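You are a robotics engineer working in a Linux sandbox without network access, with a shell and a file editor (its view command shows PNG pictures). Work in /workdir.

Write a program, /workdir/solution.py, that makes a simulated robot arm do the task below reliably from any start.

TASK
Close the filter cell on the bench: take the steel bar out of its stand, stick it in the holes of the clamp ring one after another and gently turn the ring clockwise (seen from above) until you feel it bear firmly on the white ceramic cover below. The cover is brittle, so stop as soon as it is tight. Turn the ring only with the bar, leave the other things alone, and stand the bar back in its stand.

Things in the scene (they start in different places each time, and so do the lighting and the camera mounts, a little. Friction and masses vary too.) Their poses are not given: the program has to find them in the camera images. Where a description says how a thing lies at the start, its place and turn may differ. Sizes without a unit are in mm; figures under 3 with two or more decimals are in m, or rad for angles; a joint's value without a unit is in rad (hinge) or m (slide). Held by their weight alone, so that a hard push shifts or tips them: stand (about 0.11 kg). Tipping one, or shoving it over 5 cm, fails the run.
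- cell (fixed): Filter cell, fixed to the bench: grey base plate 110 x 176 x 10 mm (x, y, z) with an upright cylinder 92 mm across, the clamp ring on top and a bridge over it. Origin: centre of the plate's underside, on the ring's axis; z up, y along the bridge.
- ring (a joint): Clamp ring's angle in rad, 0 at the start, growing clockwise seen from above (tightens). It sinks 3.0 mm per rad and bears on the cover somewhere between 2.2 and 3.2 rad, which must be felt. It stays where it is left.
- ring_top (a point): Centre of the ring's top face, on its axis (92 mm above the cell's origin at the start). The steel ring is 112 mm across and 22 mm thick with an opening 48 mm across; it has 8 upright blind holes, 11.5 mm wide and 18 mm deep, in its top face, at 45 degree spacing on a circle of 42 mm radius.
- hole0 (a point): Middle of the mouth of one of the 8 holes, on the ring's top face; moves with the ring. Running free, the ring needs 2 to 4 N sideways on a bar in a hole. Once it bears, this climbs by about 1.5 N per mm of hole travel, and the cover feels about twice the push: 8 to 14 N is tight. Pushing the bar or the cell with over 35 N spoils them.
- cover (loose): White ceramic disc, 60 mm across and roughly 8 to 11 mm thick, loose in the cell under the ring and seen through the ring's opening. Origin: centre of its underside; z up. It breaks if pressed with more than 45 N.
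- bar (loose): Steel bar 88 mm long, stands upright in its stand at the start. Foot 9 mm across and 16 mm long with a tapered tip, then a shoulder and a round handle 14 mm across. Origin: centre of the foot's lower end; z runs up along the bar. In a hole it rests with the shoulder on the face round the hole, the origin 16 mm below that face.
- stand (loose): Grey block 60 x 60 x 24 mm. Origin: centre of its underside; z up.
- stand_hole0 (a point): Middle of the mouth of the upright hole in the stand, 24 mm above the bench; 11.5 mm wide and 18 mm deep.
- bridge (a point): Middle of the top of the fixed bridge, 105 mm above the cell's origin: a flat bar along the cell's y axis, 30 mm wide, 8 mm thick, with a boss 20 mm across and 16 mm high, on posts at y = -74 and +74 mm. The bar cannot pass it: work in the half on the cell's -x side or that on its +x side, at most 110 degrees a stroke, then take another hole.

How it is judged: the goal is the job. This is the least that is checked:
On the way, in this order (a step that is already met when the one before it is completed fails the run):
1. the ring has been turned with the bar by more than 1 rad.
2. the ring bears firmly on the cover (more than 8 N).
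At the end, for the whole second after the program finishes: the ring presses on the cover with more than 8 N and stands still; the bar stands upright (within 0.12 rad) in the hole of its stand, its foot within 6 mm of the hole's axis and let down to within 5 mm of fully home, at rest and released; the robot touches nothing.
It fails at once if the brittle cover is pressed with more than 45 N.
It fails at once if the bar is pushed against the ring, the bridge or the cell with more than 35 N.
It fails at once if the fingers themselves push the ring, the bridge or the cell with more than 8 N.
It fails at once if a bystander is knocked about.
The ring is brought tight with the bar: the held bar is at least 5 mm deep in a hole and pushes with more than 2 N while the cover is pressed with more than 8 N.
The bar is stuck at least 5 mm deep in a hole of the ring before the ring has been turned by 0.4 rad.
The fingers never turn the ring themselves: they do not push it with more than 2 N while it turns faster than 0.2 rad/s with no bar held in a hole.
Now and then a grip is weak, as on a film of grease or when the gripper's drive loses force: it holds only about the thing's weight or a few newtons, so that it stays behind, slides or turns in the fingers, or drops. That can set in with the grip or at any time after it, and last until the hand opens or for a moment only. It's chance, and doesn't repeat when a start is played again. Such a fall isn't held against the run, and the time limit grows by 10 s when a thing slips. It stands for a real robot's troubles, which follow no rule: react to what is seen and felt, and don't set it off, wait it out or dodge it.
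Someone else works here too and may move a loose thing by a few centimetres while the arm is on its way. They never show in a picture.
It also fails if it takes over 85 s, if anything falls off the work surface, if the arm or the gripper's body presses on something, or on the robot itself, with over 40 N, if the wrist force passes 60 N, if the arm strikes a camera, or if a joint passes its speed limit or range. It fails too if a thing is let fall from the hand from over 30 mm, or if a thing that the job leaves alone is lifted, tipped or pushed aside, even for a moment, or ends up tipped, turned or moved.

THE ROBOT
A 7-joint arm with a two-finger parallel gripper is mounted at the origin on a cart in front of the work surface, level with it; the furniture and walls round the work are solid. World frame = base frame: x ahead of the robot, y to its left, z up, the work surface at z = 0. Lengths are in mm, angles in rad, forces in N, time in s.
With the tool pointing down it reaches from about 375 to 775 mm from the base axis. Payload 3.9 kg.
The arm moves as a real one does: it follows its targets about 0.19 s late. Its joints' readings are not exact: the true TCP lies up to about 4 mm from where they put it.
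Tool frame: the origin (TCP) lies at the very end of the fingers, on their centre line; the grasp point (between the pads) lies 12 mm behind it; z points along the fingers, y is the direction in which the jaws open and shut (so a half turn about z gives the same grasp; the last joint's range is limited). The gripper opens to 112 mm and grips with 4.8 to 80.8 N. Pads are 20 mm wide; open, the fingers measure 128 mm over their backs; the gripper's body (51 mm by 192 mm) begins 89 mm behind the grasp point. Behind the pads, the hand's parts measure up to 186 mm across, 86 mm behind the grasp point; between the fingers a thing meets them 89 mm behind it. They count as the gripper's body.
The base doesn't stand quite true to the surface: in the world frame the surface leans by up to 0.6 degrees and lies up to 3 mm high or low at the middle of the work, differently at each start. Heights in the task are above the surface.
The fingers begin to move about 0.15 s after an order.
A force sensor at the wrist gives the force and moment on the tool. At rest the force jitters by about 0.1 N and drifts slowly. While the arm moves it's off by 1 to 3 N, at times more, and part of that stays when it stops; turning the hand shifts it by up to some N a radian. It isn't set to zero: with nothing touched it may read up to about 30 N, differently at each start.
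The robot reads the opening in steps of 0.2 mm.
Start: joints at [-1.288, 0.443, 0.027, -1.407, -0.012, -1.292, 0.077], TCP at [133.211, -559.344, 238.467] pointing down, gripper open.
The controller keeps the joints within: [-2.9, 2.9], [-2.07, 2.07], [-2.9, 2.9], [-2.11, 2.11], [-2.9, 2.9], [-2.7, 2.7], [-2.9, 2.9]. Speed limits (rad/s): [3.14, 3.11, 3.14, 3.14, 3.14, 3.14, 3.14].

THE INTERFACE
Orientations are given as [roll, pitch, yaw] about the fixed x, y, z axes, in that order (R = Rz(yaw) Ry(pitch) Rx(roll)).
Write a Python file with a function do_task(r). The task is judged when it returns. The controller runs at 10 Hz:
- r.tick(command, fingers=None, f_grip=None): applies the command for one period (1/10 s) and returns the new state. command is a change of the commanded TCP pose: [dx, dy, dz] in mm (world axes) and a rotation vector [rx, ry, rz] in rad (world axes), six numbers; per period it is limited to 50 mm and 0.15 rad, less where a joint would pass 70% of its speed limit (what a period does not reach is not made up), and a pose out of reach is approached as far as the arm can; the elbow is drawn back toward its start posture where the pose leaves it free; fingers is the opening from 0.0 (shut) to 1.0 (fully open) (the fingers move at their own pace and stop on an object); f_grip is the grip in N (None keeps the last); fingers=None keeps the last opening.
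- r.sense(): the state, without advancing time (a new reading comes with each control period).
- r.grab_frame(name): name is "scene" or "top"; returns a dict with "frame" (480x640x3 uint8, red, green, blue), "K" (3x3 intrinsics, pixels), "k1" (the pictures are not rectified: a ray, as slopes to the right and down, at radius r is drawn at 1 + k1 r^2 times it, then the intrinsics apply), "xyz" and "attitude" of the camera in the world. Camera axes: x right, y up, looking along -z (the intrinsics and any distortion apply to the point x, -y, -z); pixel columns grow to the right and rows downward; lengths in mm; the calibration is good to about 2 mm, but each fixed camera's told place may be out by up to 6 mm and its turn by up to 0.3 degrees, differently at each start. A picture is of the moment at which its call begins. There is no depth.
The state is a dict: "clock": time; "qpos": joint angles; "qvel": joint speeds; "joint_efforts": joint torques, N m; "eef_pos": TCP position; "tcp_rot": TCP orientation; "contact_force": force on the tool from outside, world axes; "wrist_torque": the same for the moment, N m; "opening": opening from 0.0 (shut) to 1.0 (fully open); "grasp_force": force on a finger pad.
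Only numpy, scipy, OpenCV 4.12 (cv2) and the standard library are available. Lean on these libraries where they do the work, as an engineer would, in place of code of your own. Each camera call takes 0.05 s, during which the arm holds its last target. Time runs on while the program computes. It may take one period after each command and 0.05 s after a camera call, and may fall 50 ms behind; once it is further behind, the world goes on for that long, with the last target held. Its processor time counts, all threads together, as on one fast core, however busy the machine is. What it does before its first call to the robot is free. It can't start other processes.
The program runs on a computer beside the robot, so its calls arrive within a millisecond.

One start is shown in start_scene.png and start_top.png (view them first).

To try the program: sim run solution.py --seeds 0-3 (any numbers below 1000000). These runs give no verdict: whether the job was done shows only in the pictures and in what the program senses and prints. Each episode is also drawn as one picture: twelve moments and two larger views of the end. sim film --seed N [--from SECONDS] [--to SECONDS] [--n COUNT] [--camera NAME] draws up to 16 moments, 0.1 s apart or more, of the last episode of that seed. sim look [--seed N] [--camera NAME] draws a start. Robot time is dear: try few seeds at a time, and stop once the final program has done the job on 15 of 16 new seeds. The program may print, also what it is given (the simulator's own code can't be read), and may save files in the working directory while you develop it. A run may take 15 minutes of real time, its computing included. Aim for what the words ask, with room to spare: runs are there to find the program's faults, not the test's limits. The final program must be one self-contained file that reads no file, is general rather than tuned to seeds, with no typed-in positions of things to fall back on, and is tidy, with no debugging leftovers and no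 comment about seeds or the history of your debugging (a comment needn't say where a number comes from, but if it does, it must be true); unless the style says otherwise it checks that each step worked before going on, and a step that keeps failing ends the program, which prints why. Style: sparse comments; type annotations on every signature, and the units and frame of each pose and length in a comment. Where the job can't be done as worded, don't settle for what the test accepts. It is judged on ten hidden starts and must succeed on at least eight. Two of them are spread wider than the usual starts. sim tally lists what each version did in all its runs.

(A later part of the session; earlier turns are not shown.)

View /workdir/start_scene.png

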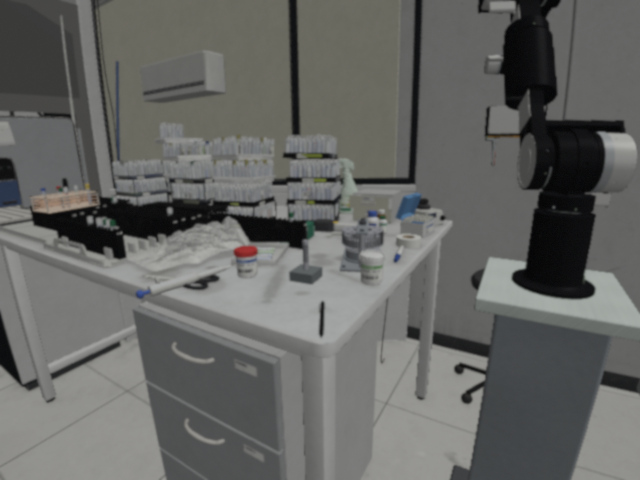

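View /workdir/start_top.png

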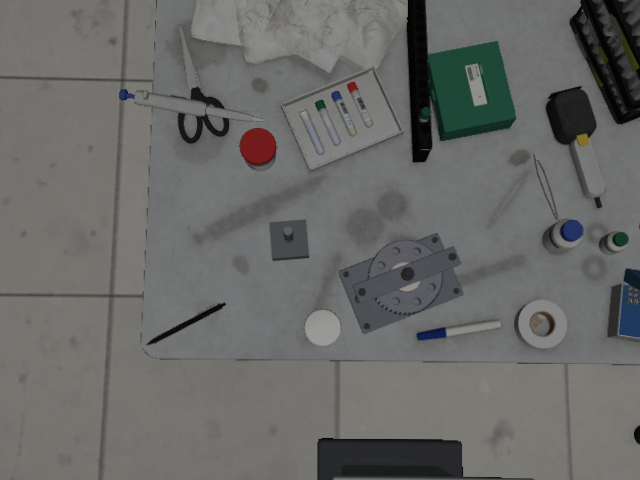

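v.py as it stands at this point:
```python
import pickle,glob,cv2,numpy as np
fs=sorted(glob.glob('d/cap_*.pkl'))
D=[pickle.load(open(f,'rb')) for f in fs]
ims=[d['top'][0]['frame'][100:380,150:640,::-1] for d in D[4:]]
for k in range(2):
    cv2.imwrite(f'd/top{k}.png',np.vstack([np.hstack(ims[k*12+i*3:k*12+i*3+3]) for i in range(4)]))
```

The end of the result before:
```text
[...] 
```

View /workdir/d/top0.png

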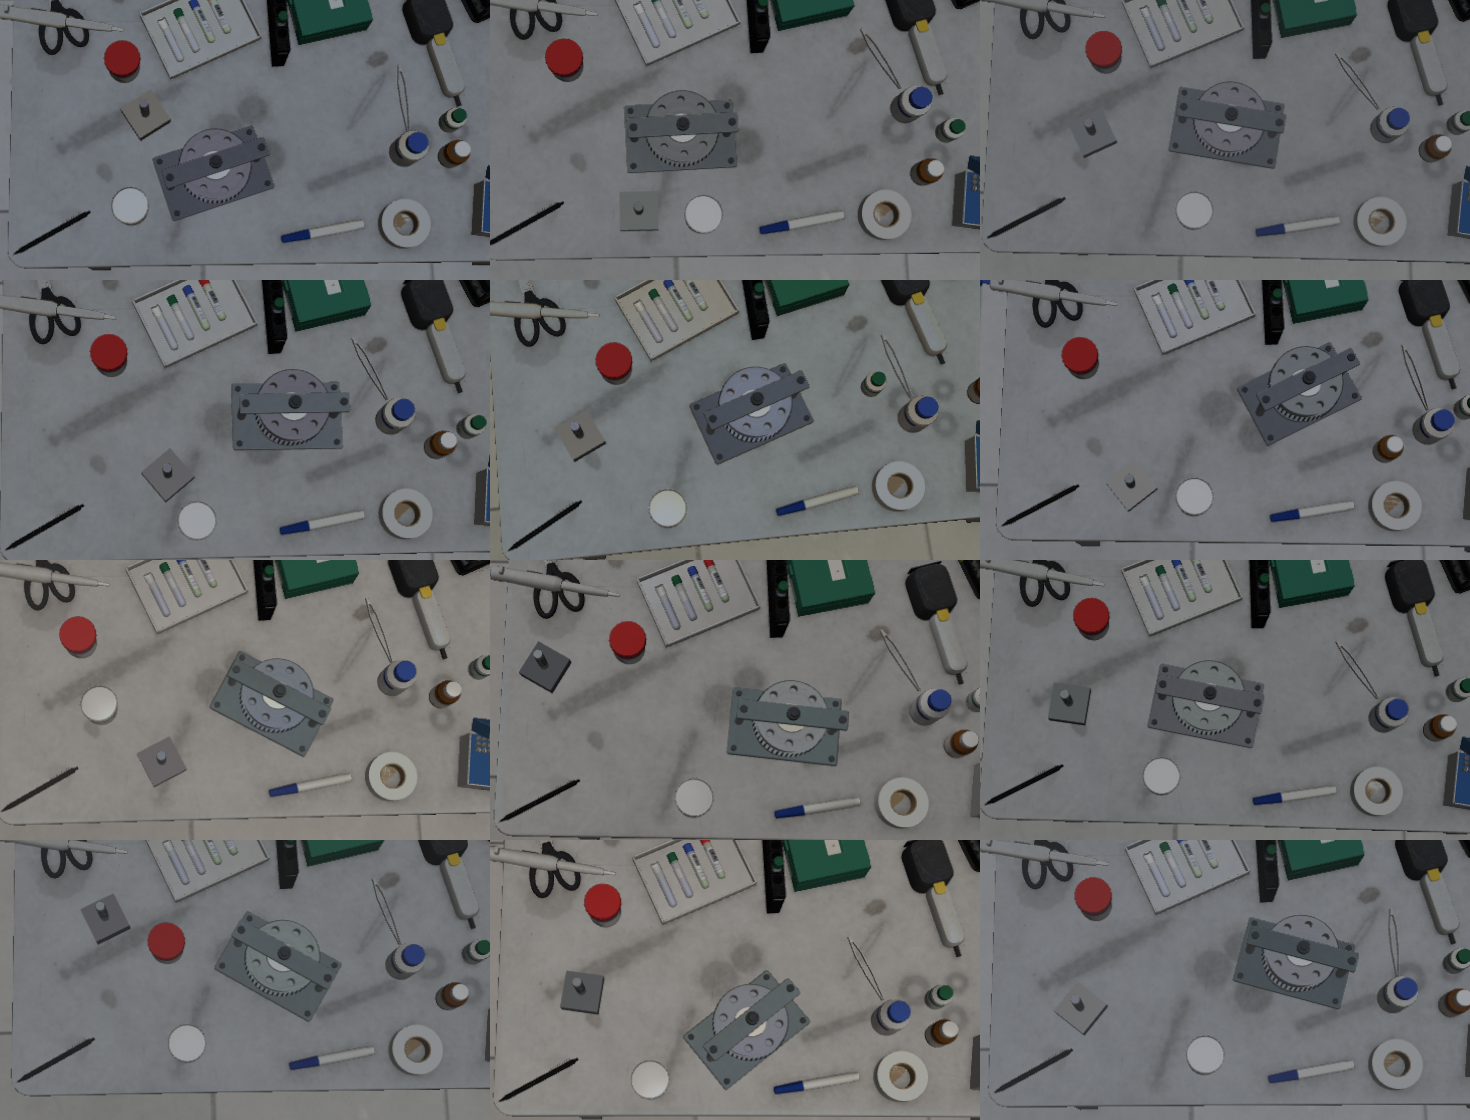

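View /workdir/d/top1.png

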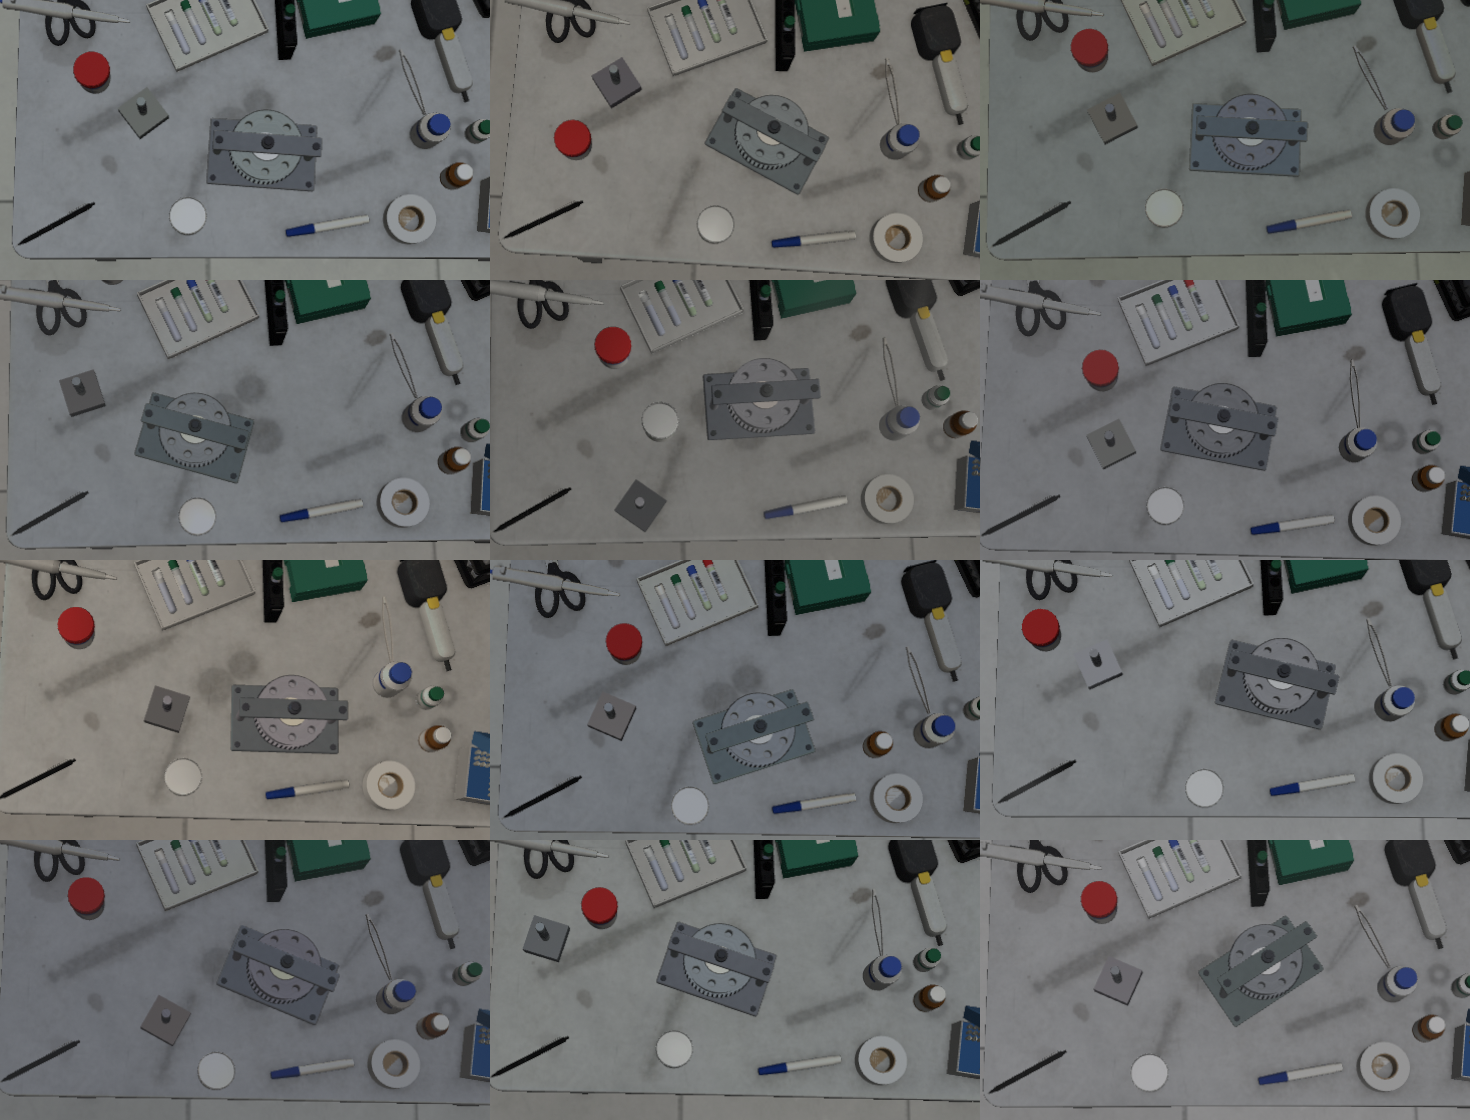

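```bash
cd /workdir; cat > ex1.py <<'E'
import numpy as np, pickle, time
from scipy.spatial.transform import Rotation as Ro
def do_task(r):
    s=r.sense(); log=[]; shots=[]
    P=s['eef_pos'].copy(); R=Ro.from_euler('xyz',s['tcp_rot'])
    def tick(c,**k):
        s=r.tick(c,**k); log.append((P.copy(),s)); return s
    def go(p,yaw,tilt=(0,0,0),T=1.5,**k):
        nonlocal P,R
        R1=Ro.from_rotvec(tilt)*Ro.from_euler('xyz',[np.pi,0,yaw]); dp=np.array(p,float)-P; dr=(R1*R.inv()).as_rotvec()
        n=int(T*10); u=np.linspace(0,1,n+1); u=np.diff(u*u*(3-2*u))
        for a in u:
            P=P+dp*a; tick(np.r_[dp*a,dr*a],**k)
        R=R1
        for _ in range(6): tick(np.zeros(6))
    def shot():
        s=r.sense(); print(s['clock'],s['eef_pos'].round(2),s['tcp_rot'].round(3),s['qpos'].round(2),s['contact_force'].round(2),s['opening'])
        shots.append({'s':s,'top':r.grab_frame('top'),'scene':r.grab_frame('scene')})
    shot()
    go([450,-250,260],-0.5,T=2)
    go([480,50,200],0,T=1.5);shot()
    go([480,50,200],0,T=1,fingers=0.0);shot()
    go([480,200,170],1.57,T=2,fingers=1.0);shot()
    go([480,200,170],1.57,T=1,fingers=0.0);shot()
    go([420,330,170],0.6,T=2,fingers=1.0);shot()
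    go([480,200,170],0,tilt=(0,-0.6,0),T=2,fingers=1.0);shot()
    go([480,200,170],0,tilt=(0,-0.6,0),T=1,fingers=0.0);shot()
    go([480,100,170],0,tilt=(0.6,0,0),T=2,fingers=1.0);shot()
    pickle.dump((log,shots),open('/workdir/d/ex1.pkl','wb'))
E
sim run ex1.py --seeds 0; cat > v.py <<'E'
import pickle,cv2,numpy as np
log,S=pickle.load(open('d/ex1.pkl','rb'))
for n in('top','scene'):
    ims=[d[n]['frame'][...,::-1] for d in S]
    cv2.imwrite(f'd/{n}.png',np.vstack([np.hstack(ims[i*3:i*3+3]) for i in range(3)]))
for P,s in log[:60]: print(round(s['clock'],2),P.round(1),(s['eef_pos']-P).round(2),s['contact_force'].round(2),round(s['opening'],3))
E
python3 v.py
```

View /workdir/d/top.png

View /workdir/d/scene.png

```text
seed 0: ran (22.1 s)
  peaks (forces smoothed over 0.04 s; joint_speed as a share of its limit): {'wrist_N': 1.05, 'joint_speed': 0.52}
  printed:
    0.0 [ 133.19 -558.97  237.84] [-3.142e+00  1.000e-03 -1.337e+00] [-1.29  0.44  0.03 -1.41 -0.01 -1.29  0.08] [  3.55   6.67 -11.16] 1.0000089206066012
    4.8 [479.78  48.65 200.52] [ 3.139e+00 -1.000e-03  0.000e+00] [-0.    0.25  0.23 -1.78 -0.07 -1.11  0.25] [  0.46   5.28 -11.48] 1.0000089206066012
    6.5 [480.24  49.68 200.62] [-3.142e+00 -2.000e-03 -0.000e+00] [ 0.1   0.27  0.1  -1.76 -0.03 -1.11  0.21] [  0.57   5.31 -11.32] 0.004228367528991971
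    9.2 [480.27 199.17 170.73] [3.141 0.    1.571] [ 0.3   0.36  0.22 -1.72 -0.09 -1.07 -1.02] [  1.75   1.57 -11.3 ] 1.0000089206066012
    10.9 [480.17 199.7  170.61] [ 3.141e+00 -2.000e-03  1.570e+00] [ 0.39  0.37  0.11 -1.7  -0.04 -1.07 -1.06] [  1.87   1.67 -10.94] 0.004228367528991971
    13.6 [419.71 330.11 170.49] [-3.141e+00 -1.000e-03  5.990e-01] [ 0.78  0.43 -0.06 -1.62  0.03 -1.09  0.11] [  0.26   3.6  -11.53] 1.0000089206066012
    16.3 [480.29 199.8  170.99] [-3.14e+00 -6.02e-01 -1.00e-03] [ 1.45  0.48 -0.89 -2.11 -0.06 -0.24  0.77] [  1.13   5.29 -12.67] 1.0000089206066012
    18.0 [480.21 199.87 170.83] [-3.141 -0.602 -0.   ] [ 1.45  0.48 -0.89 -2.11 -0.06 -0.24  0.77] [  1.11   5.54 -12.48] 0.004228367528991971
    20.7 [479.7  100.36 170.12] [-2.539e+00  2.000e-03  1.000e-03] [-0.1   0.43 -0.06 -1.75  0.68 -1.17 -0.49] [  0.97   5.27 -10.91] 1.0000089206066012
seed 0 drawn, picture: /workdir/pics/film_29_0.png
1 run
0.2 [ 135.5 -556.7  238. ] [-2.32 -2.25 -0.17] [  3.37   6.63 -11.36] 1.0
0.3 [ 142.1 -550.3  238.5] [-8.86 -8.58 -0.67] [  2.84   5.94 -10.36] 1.0
0.4 [ 152.4 -540.2  239.2] [-17.21 -14.75  -2.3 ] [  2.42   6.21 -10.91] 1.0
0.5 [ 166.1 -526.8  240.1] [-23.41 -20.91  -2.63] [  2.7    6.25 -10.95] 1.0
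0.6 [ 182.7 -510.7  241.3] [-27.76 -26.55  -2.22] [  2.17   6.11 -11.24] 1.0
0.7 [ 201.6 -492.2  242.6] [-31.82 -31.44  -1.86] [  1.93   6.32 -11.16] 1.0
0.8 [ 222.5 -471.9  244.1] [-35.41 -35.52  -1.76] [  2.21   6.77 -11.93] 1.0
0.9 [ 244.7 -450.2  245.6] [-38.6  -38.9   -1.83] [  2.04   5.84 -11.58] 1.0
1.0 [ 267.9 -427.6  247.3] [-40.96 -41.41  -1.85] [  2.79   6.83 -12.12] 1.0
1.1 [ 291.6 -404.5  248.9] [-42.46 -43.03  -1.89] [  2.64   6.62 -11.63] 1.0
1.2 [ 315.3 -381.4  250.6] [-43.1  -43.73  -1.86] [  3.52   7.78 -11.8 ] 1.0
1.3 [ 338.5 -358.8  252.2] [-42.91 -43.54  -1.81] [  0.8    6.52 -11.59] 1.0
1.4 [ 360.7 -337.1  253.8] [-41.57 -42.75  -1.67] [  2.2    8.44 -11.83] 1.0
1.5 [ 381.6 -316.7  255.2] [-38.93 -41.28  -1.51] [  2.53   7.96 -11.34] 1.0
1.6 [ 400.5 -298.3  256.5] [-35.5  -38.66  -1.49] [  2.4    7.66 -10.76] 1.0
1.7 [ 417.1 -282.1  257.7] [-33.54 -33.38  -2.52] [  1.66   6.99 -12.  ] 1.0
1.8 [ 430.8 -268.8  258.7] [-29.74 -28.08  -1.13] [  1.21   7.18 -11.78] 1.0
1.9 [ 441.1 -258.7  259.4] [-24.07 -22.46   1.37] [  2.43   6.44 -10.96] 1.0
2.0 [ 447.7 -252.2  259.8] [-17.68 -15.87   2.28] [  1.78   6.72 -11.1 ] 1.0
2.1 [ 450. -250.  260.] [-10.16  -9.02   2.27] [  1.65   6.78 -10.7 ] 1.0
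2.2 [ 450. -250.  260.] [-3.54 -2.87  1.52] [  0.91   6.35 -11.19] 1.0
2.3 [ 450. -250.  260.] [0.14 0.59 0.89] [  1.59   7.33 -11.14] 1.0
2.4 [ 450. -250.  260.] [ 0.14 -0.11  0.72] [  1.29   6.43 -11.68] 1.0
2.5 [ 450. -250.  260.] [-0.41 -1.48  0.8 ] [  1.22   6.14 -11.42] 1.0
2.6 [ 450. -250.  260.] [-0.33 -1.29  0.74] [  1.45   6.19 -11.35] 1.0
2.7 [ 450. -250.  260.] [-0.18 -0.96  0.71] [  1.56   6.41 -11.58] 1.0
2.8 [ 450.4 -246.2  259.2] [-0.51 -4.46  1.38] [  1.75   5.98 -11.53] 1.0
2.9 [ 451.5 -235.4  257.1] [ -1.4  -13.48   3.4 ] [  1.52   5.47 -11.25] 1.0
3.0 [ 453.1 -218.8  253.8] [ -1.7  -24.49   5.44] [  0.86   4.31 -10.27] 1.0
3.1 [ 455.3 -197.4  249.5] [ -2.8  -33.95   4.75] [  2.12   6.59 -11.08] 1.0
3.2 [ 457.8 -172.2  244.4] [ -4.38 -42.69   6.48] [  0.85   5.24 -11.27] 1.0
3.3 [ 460.6 -144.4  238.9] [ -5.82 -50.85   8.66] [  1.1    4.8  -11.47] 1.0
3.4 [ 463.5 -115.   233. ] [ -5.94 -55.54   9.85] [  0.33   4.94 -10.44] 1.0
3.5 [466.5 -85.  227. ] [ -5.78 -57.71  10.43] [  1.86   6.22 -12.21] 1.0
3.6 [469.4 -55.6 221.1] [ -5.55 -57.71  10.58] [  0.07   5.81 -12.67] 1.0
3.7 [472.2 -27.8 215.6] [ -5.27 -55.37  10.25] [  0.91   5.06 -10.78] 1.0
3.8 [474.7  -2.6 210.5] [ -4.99 -51.41   9.78] [  1.45   5.29 -10.74] 1.0
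3.9 [476.9  18.8 206.2] [ -4.4  -45.97  10.38] [  1.09   5.26 -12.67] 1.0
4.0 [478.5  35.4 202.9] [ -3.51 -38.38  10.86] [ -0.27   6.63 -11.42] 1.0
4.1 [479.6  46.2 200.8] [ -2.73 -28.64   9.35] [  1.07   5.29 -11.33] 1.0
4.2 [480.  50. 200.] [ -1.97 -16.86   6.8 ] [  1.29   5.32 -10.55] 1.0
4.3 [480.  50. 200.] [-1.58 -6.36  3.71] [  0.99   5.38 -11.16] 1.0
4.4 [480.  50. 200.] [-2.   -0.26  1.19] [  0.12   6.23 -11.4 ] 1.0
4.5 [480.  50. 200.] [-2.48 -0.4  -0.14] [  0.56   5.25 -11.45] 1.0
4.6 [480.  50. 200.] [-1.31 -1.35  0.1 ] [  0.82   5.38 -11.24] 1.0
4.7 [480.  50. 200.] [-0.38 -1.98  0.47] [  0.48   4.96 -11.08] 1.0
4.8 [480.  50. 200.] [-0.22 -1.35  0.52] [  0.46   5.28 -11.48] 1.0
5.0 [480.  50. 200.] [-0.1  -0.74  0.54] [  0.46   5.2  -11.34] 1.0
5.1 [480.  50. 200.] [-0.02 -0.46  0.59] [  0.4    5.22 -11.47] 0.977
5.2 [480.  50. 200.] [-0.   -0.51  0.62] [  0.31   5.1  -11.49] 0.88
5.3 [480.  50. 200.] [ 0.04 -0.52  0.63] [  0.53   5.23 -11.42] 0.77
5.4 [480.  50. 200.] [ 0.02 -0.44  0.61] [  0.33   5.32 -11.46] 0.658
5.5 [480.  50. 200.] [ 0.04 -0.4   0.6 ] [  0.31   5.1  -11.44] 0.548
5.6 [480.  50. 200.] [ 0.06 -0.35  0.6 ] [  0.33   4.93 -11.41] 0.436
5.7 [480.  50. 200.] [ 0.1  -0.35  0.62] [  0.29   5.23 -11.31] 0.323
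5.8 [480.  50. 200.] [ 0.1  -0.32  0.61] [  0.42   5.18 -11.41] 0.211
5.9 [480.  50. 200.] [ 0.15 -0.36  0.63] [  0.46   5.12 -11.28] 0.101
6.0 [480.  50. 200.] [ 0.16 -0.32  0.64] [  0.68   5.17 -11.17] 0.017
6.1 [480.  50. 200.] [ 0.17 -0.32  0.62] [  0.49   5.34 -11.2 ] 0.004
6.2 [480.  50. 200.] [ 0.18 -0.3   0.64] [  0.51   5.21 -11.28] 0.004
```

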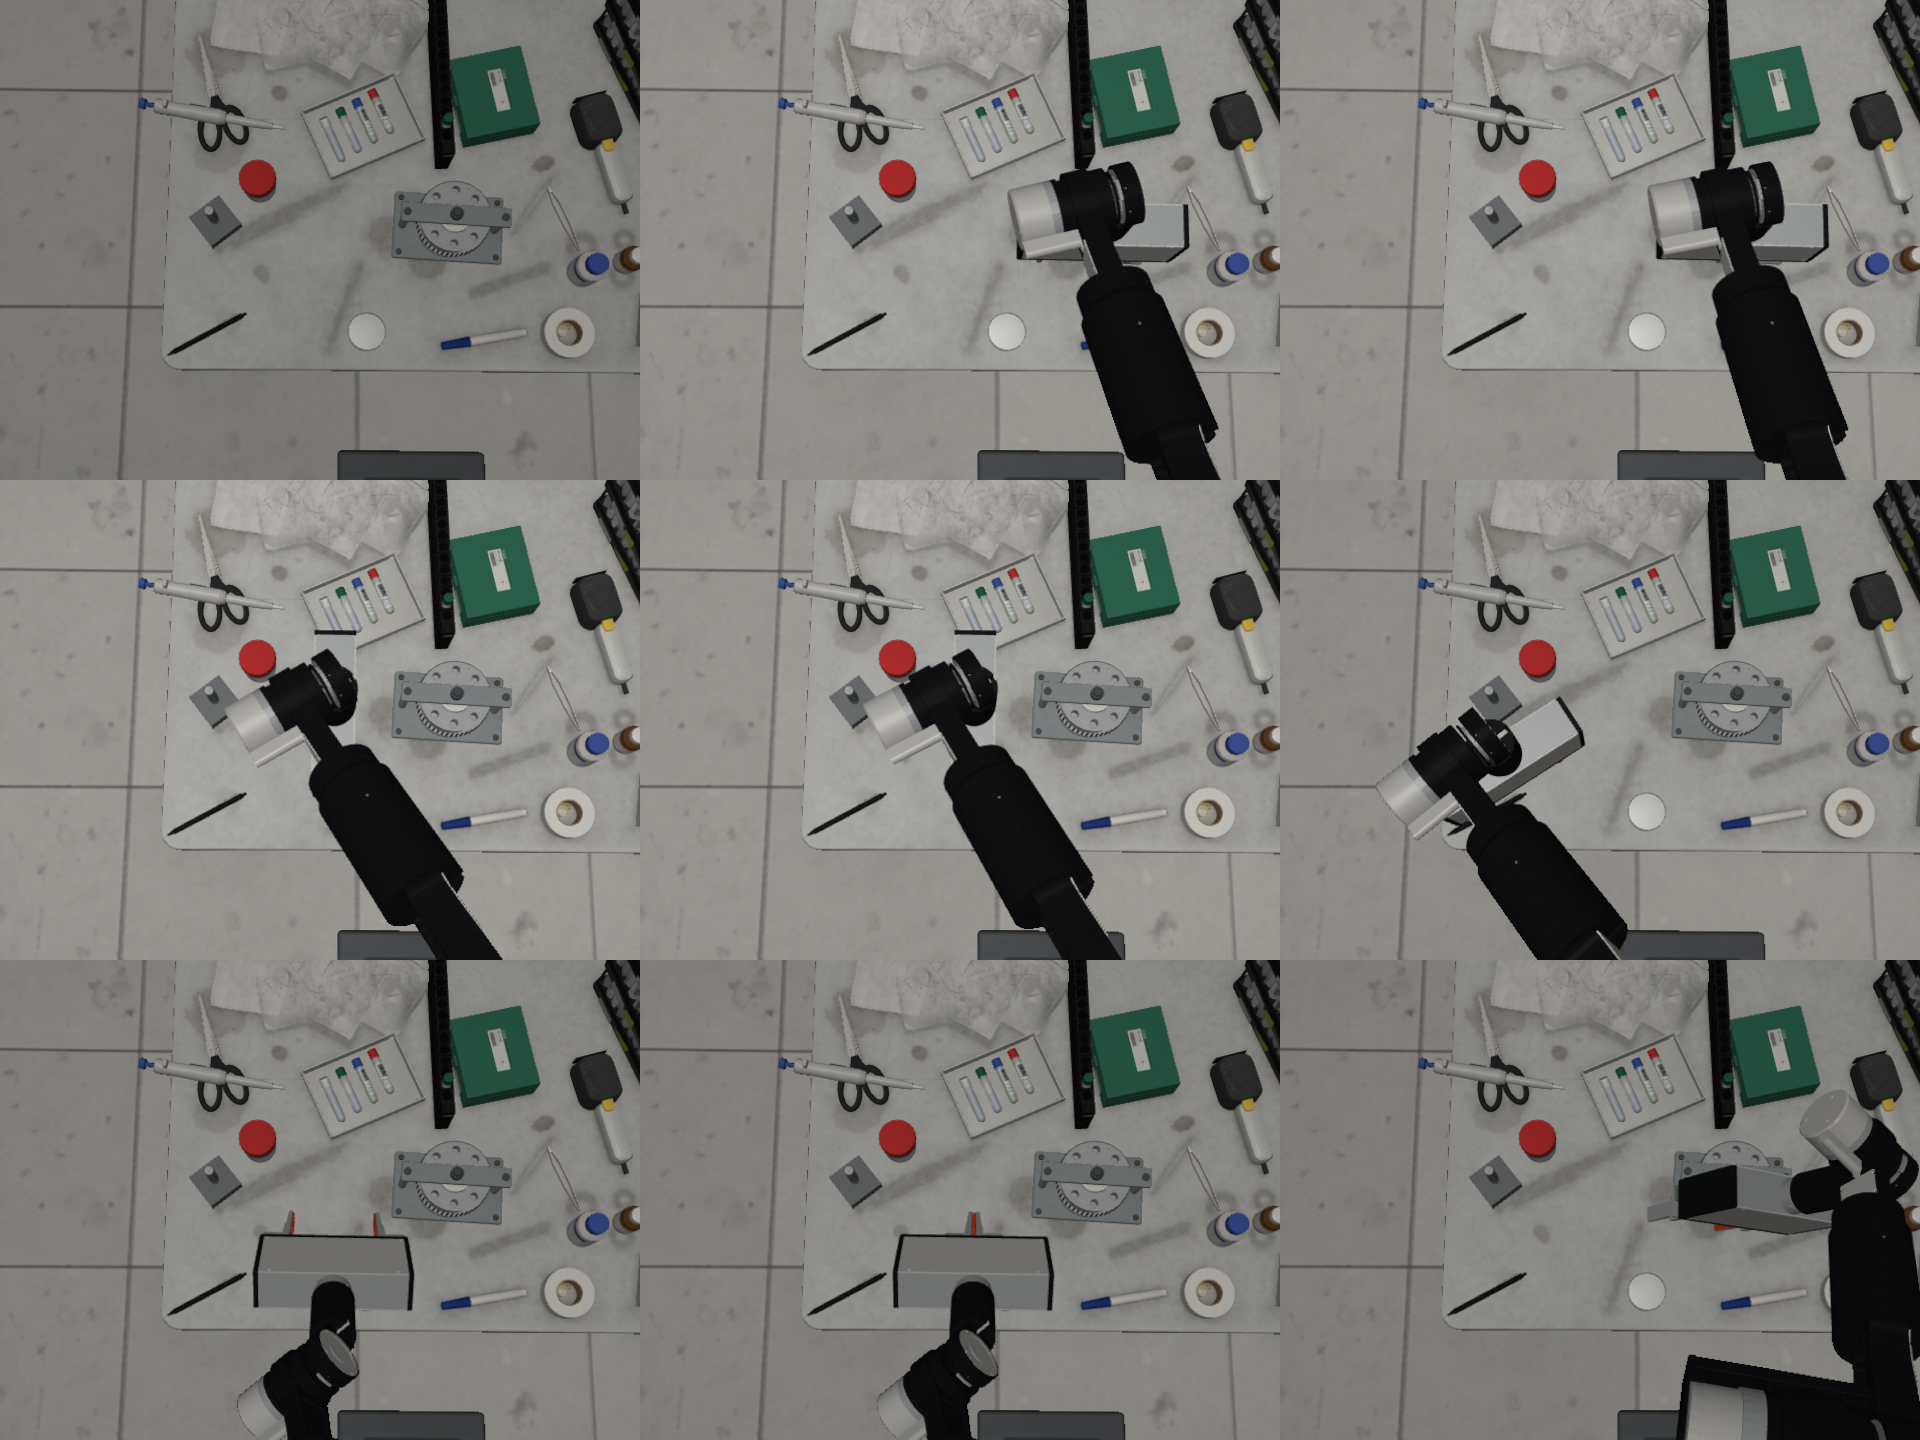

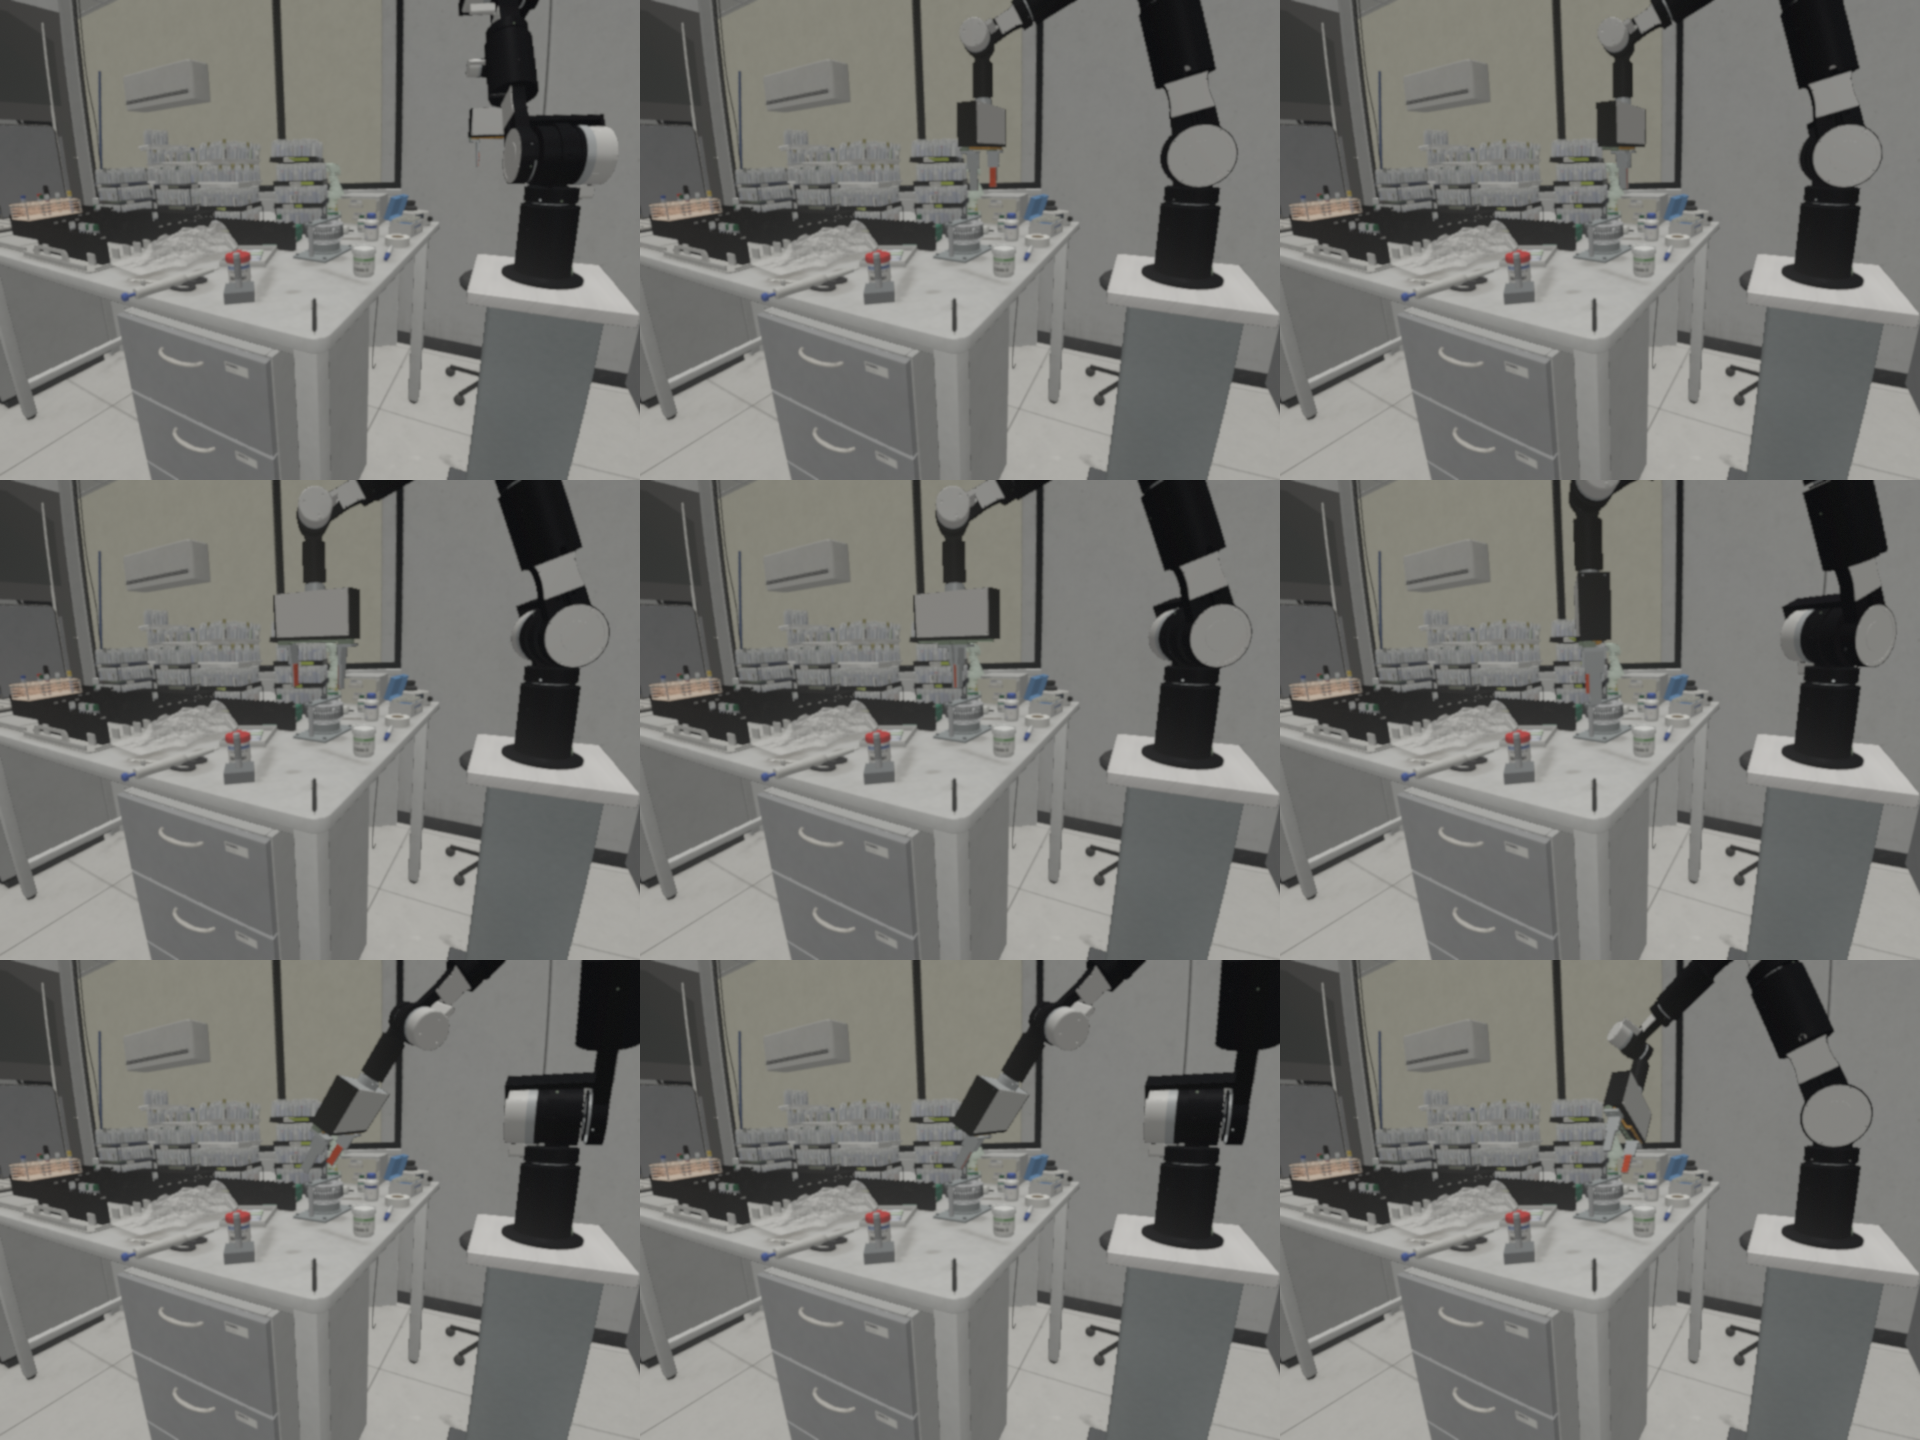

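```bash
cd /workdir; cat > v.py <<'E'
import pickle,cv2,numpy as np,glob
log,S=pickle.load(open('d/ex1.pkl','rb'))
def cr(i,x,y,n='top'): return cv2.resize(S[i][n]['frame'][y:y+140,x:x+190,::-1],None,fx=4,fy=4,interpolation=cv2.INTER_CUBIC)
cv2.imwrite('d/crop.png',np.vstack([np.hstack([cr(1,365,150),cr(3,220,140)]),np.hstack([cr(5,130,215),cr(6,240,230)]),np.hstack([cr(8,355,170),cr(3,230,80,'scene')])]))
D=[pickle.load(open(f,'rb')) for f in sorted(glob.glob('d/cap_*.pkl'))]
np.set_printoptions(suppress=True,linewidth=200)
for P,s in log[20:125:2]: print(round(s['clock'],2),s['tcp_rot'][2].round(2),s['contact_force'].round(2),s['wrist_torque'].round(3),round(s['grasp_force'],1))
E
python3 v.py
```

View /workdir/d/crop.png

```text
2.2 -0.51 [  0.91   6.35 -11.19] [0.164 0.004 0.042] 0.0
2.4 -0.5 [  1.29   6.43 -11.68] [0.147 0.038 0.034] 0.0
2.6 -0.5 [  1.45   6.19 -11.35] [0.148 0.015 0.038] 0.0
2.8 -0.5 [  1.75   5.98 -11.53] [0.117 0.026 0.029] 0.0
3.0 -0.49 [  0.86   4.31 -10.27] [0.057 0.04  0.02 ] 0.0
3.2 -0.44 [  0.85   5.24 -11.27] [0.101 0.029 0.023] 0.0
3.4 -0.37 [  0.33   4.94 -10.44] [0.09  0.028 0.029] 0.0
3.6 -0.27 [  0.07   5.81 -12.67] [0.09  0.025 0.018] 0.0
3.8 -0.18 [  1.45   5.29 -10.74] [0.108 0.012 0.02 ] 0.0
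4.0 -0.09 [ -0.27   6.63 -11.42] [0.134 0.023 0.013] 0.0
4.2 -0.03 [  1.29   5.32 -10.55] [0.152 0.02  0.009] 0.0
4.4 0.0 [  0.12   6.23 -11.4 ] [0.154 0.007 0.01 ] 0.0
4.6 -0.0 [  0.82   5.38 -11.24] [0.073 0.005 0.012] 0.0
4.8 0.0 [  0.46   5.28 -11.48] [0.079 0.02  0.014] 0.0
5.1 0.0 [  0.4    5.22 -11.47] [0.084 0.021 0.015] 0.0
5.3 -0.0 [  0.53   5.23 -11.42] [0.083 0.019 0.013] 0.0
5.5 -0.0 [  0.31   5.1  -11.44] [0.077 0.023 0.014] 0.0
5.7 0.0 [  0.29   5.23 -11.31] [0.082 0.026 0.015] 0.0
5.9 -0.0 [  0.46   5.12 -11.28] [0.077 0.023 0.016] 0.0
6.1 -0.0 [  0.49   5.34 -11.2 ] [0.08  0.022 0.012] 0.0
6.3 0.0 [  0.42   5.13 -11.37] [0.07  0.014 0.005] 0.0
6.5 -0.0 [  0.57   5.31 -11.32] [0.077 0.012 0.008] 0.0
6.8 0.01 [  0.23   5.04 -11.29] [0.063 0.015 0.005] 0.0
7.0 0.06 [  0.43   5.21 -11.18] [0.063 0.011 0.   ] 0.0
7.2 0.17 [  0.13   4.76 -11.09] [ 0.042 -0.014 -0.001] 0.0
7.4 0.35 [  0.17   4.56 -10.13] [ 0.016 -0.015 -0.013] 0.0
7.6 0.56 [  0.47   4.02 -11.9 ] [ 0.018 -0.043 -0.014] 0.0
7.8 0.79 [  0.86   3.9  -11.05] [ 0.009 -0.065 -0.015] 0.0
8.0 1.02 [ -0.     2.51 -11.16] [ 0.012 -0.099 -0.026] 0.0
8.2 1.23 [  0.29   2.88 -10.92] [ 0.033 -0.136 -0.026] 0.0
8.4 1.4 [  1.41   1.94 -10.49] [ 0.046 -0.156 -0.021] 0.0
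8.6 1.51 [  2.08   1.28 -11.73] [ 0.018 -0.175 -0.015] 0.0
8.8 1.56 [  2.11   2.25 -11.41] [ 0.057 -0.17  -0.018] 0.0
9.0 1.57 [  1.72   1.43 -11.  ] [ 0.027 -0.149 -0.02 ] 0.0
9.2 1.57 [  1.75   1.57 -11.3 ] [ 0.032 -0.168 -0.011] 0.0
9.5 1.57 [  1.65   1.69 -11.31] [ 0.035 -0.163 -0.021] 0.0
9.7 1.57 [  1.73   1.53 -11.12] [ 0.021 -0.163 -0.021] 0.0
9.9 1.57 [  1.7    1.68 -11.23] [ 0.031 -0.159 -0.027] 0.0
10.1 1.57 [  1.72   1.45 -11.07] [ 0.027 -0.165 -0.021] 0.0
10.3 1.57 [  1.8    1.44 -11.03] [ 0.023 -0.166 -0.016] 0.0
10.5 1.57 [  1.86   1.64 -11.02] [ 0.032 -0.162 -0.014] 0.0
10.7 1.57 [  1.95   1.6  -11.07] [ 0.021 -0.168 -0.02 ] 0.0
10.9 1.57 [  1.87   1.67 -10.94] [ 0.02  -0.164 -0.02 ] 0.0
11.2 1.57 [  1.57   1.8  -11.46] [ 0.017 -0.159 -0.017] 0.0
11.4 1.53 [  1.96   1.34 -11.5 ] [ 0.014 -0.175 -0.022] 0.0
11.6 1.46 [  1.25   1.72 -11.07] [ 0.017 -0.148 -0.019] 0.0
11.8 1.35 [  1.34   2.01 -11.  ] [ 0.015 -0.161 -0.03 ] 0.0
12.0 1.22 [  1.55   1.45 -12.02] [ 0.012 -0.127 -0.019] 0.0
12.2 1.08 [  1.1    1.9  -10.28] [ 0.015 -0.103 -0.023] 0.0
12.4 0.94 [ -0.27   3.44 -12.21] [ 0.016 -0.084 -0.02 ] 0.0
12.6 0.81 [  0.88   4.17 -10.75] [ 0.035 -0.074 -0.022] 0.0
12.8 0.7 [  0.12   3.93 -11.32] [ 0.035 -0.057 -0.026] 0.0
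13.0 0.63 [  0.6    3.36 -11.14] [ 0.053 -0.042 -0.017] 0.0
```

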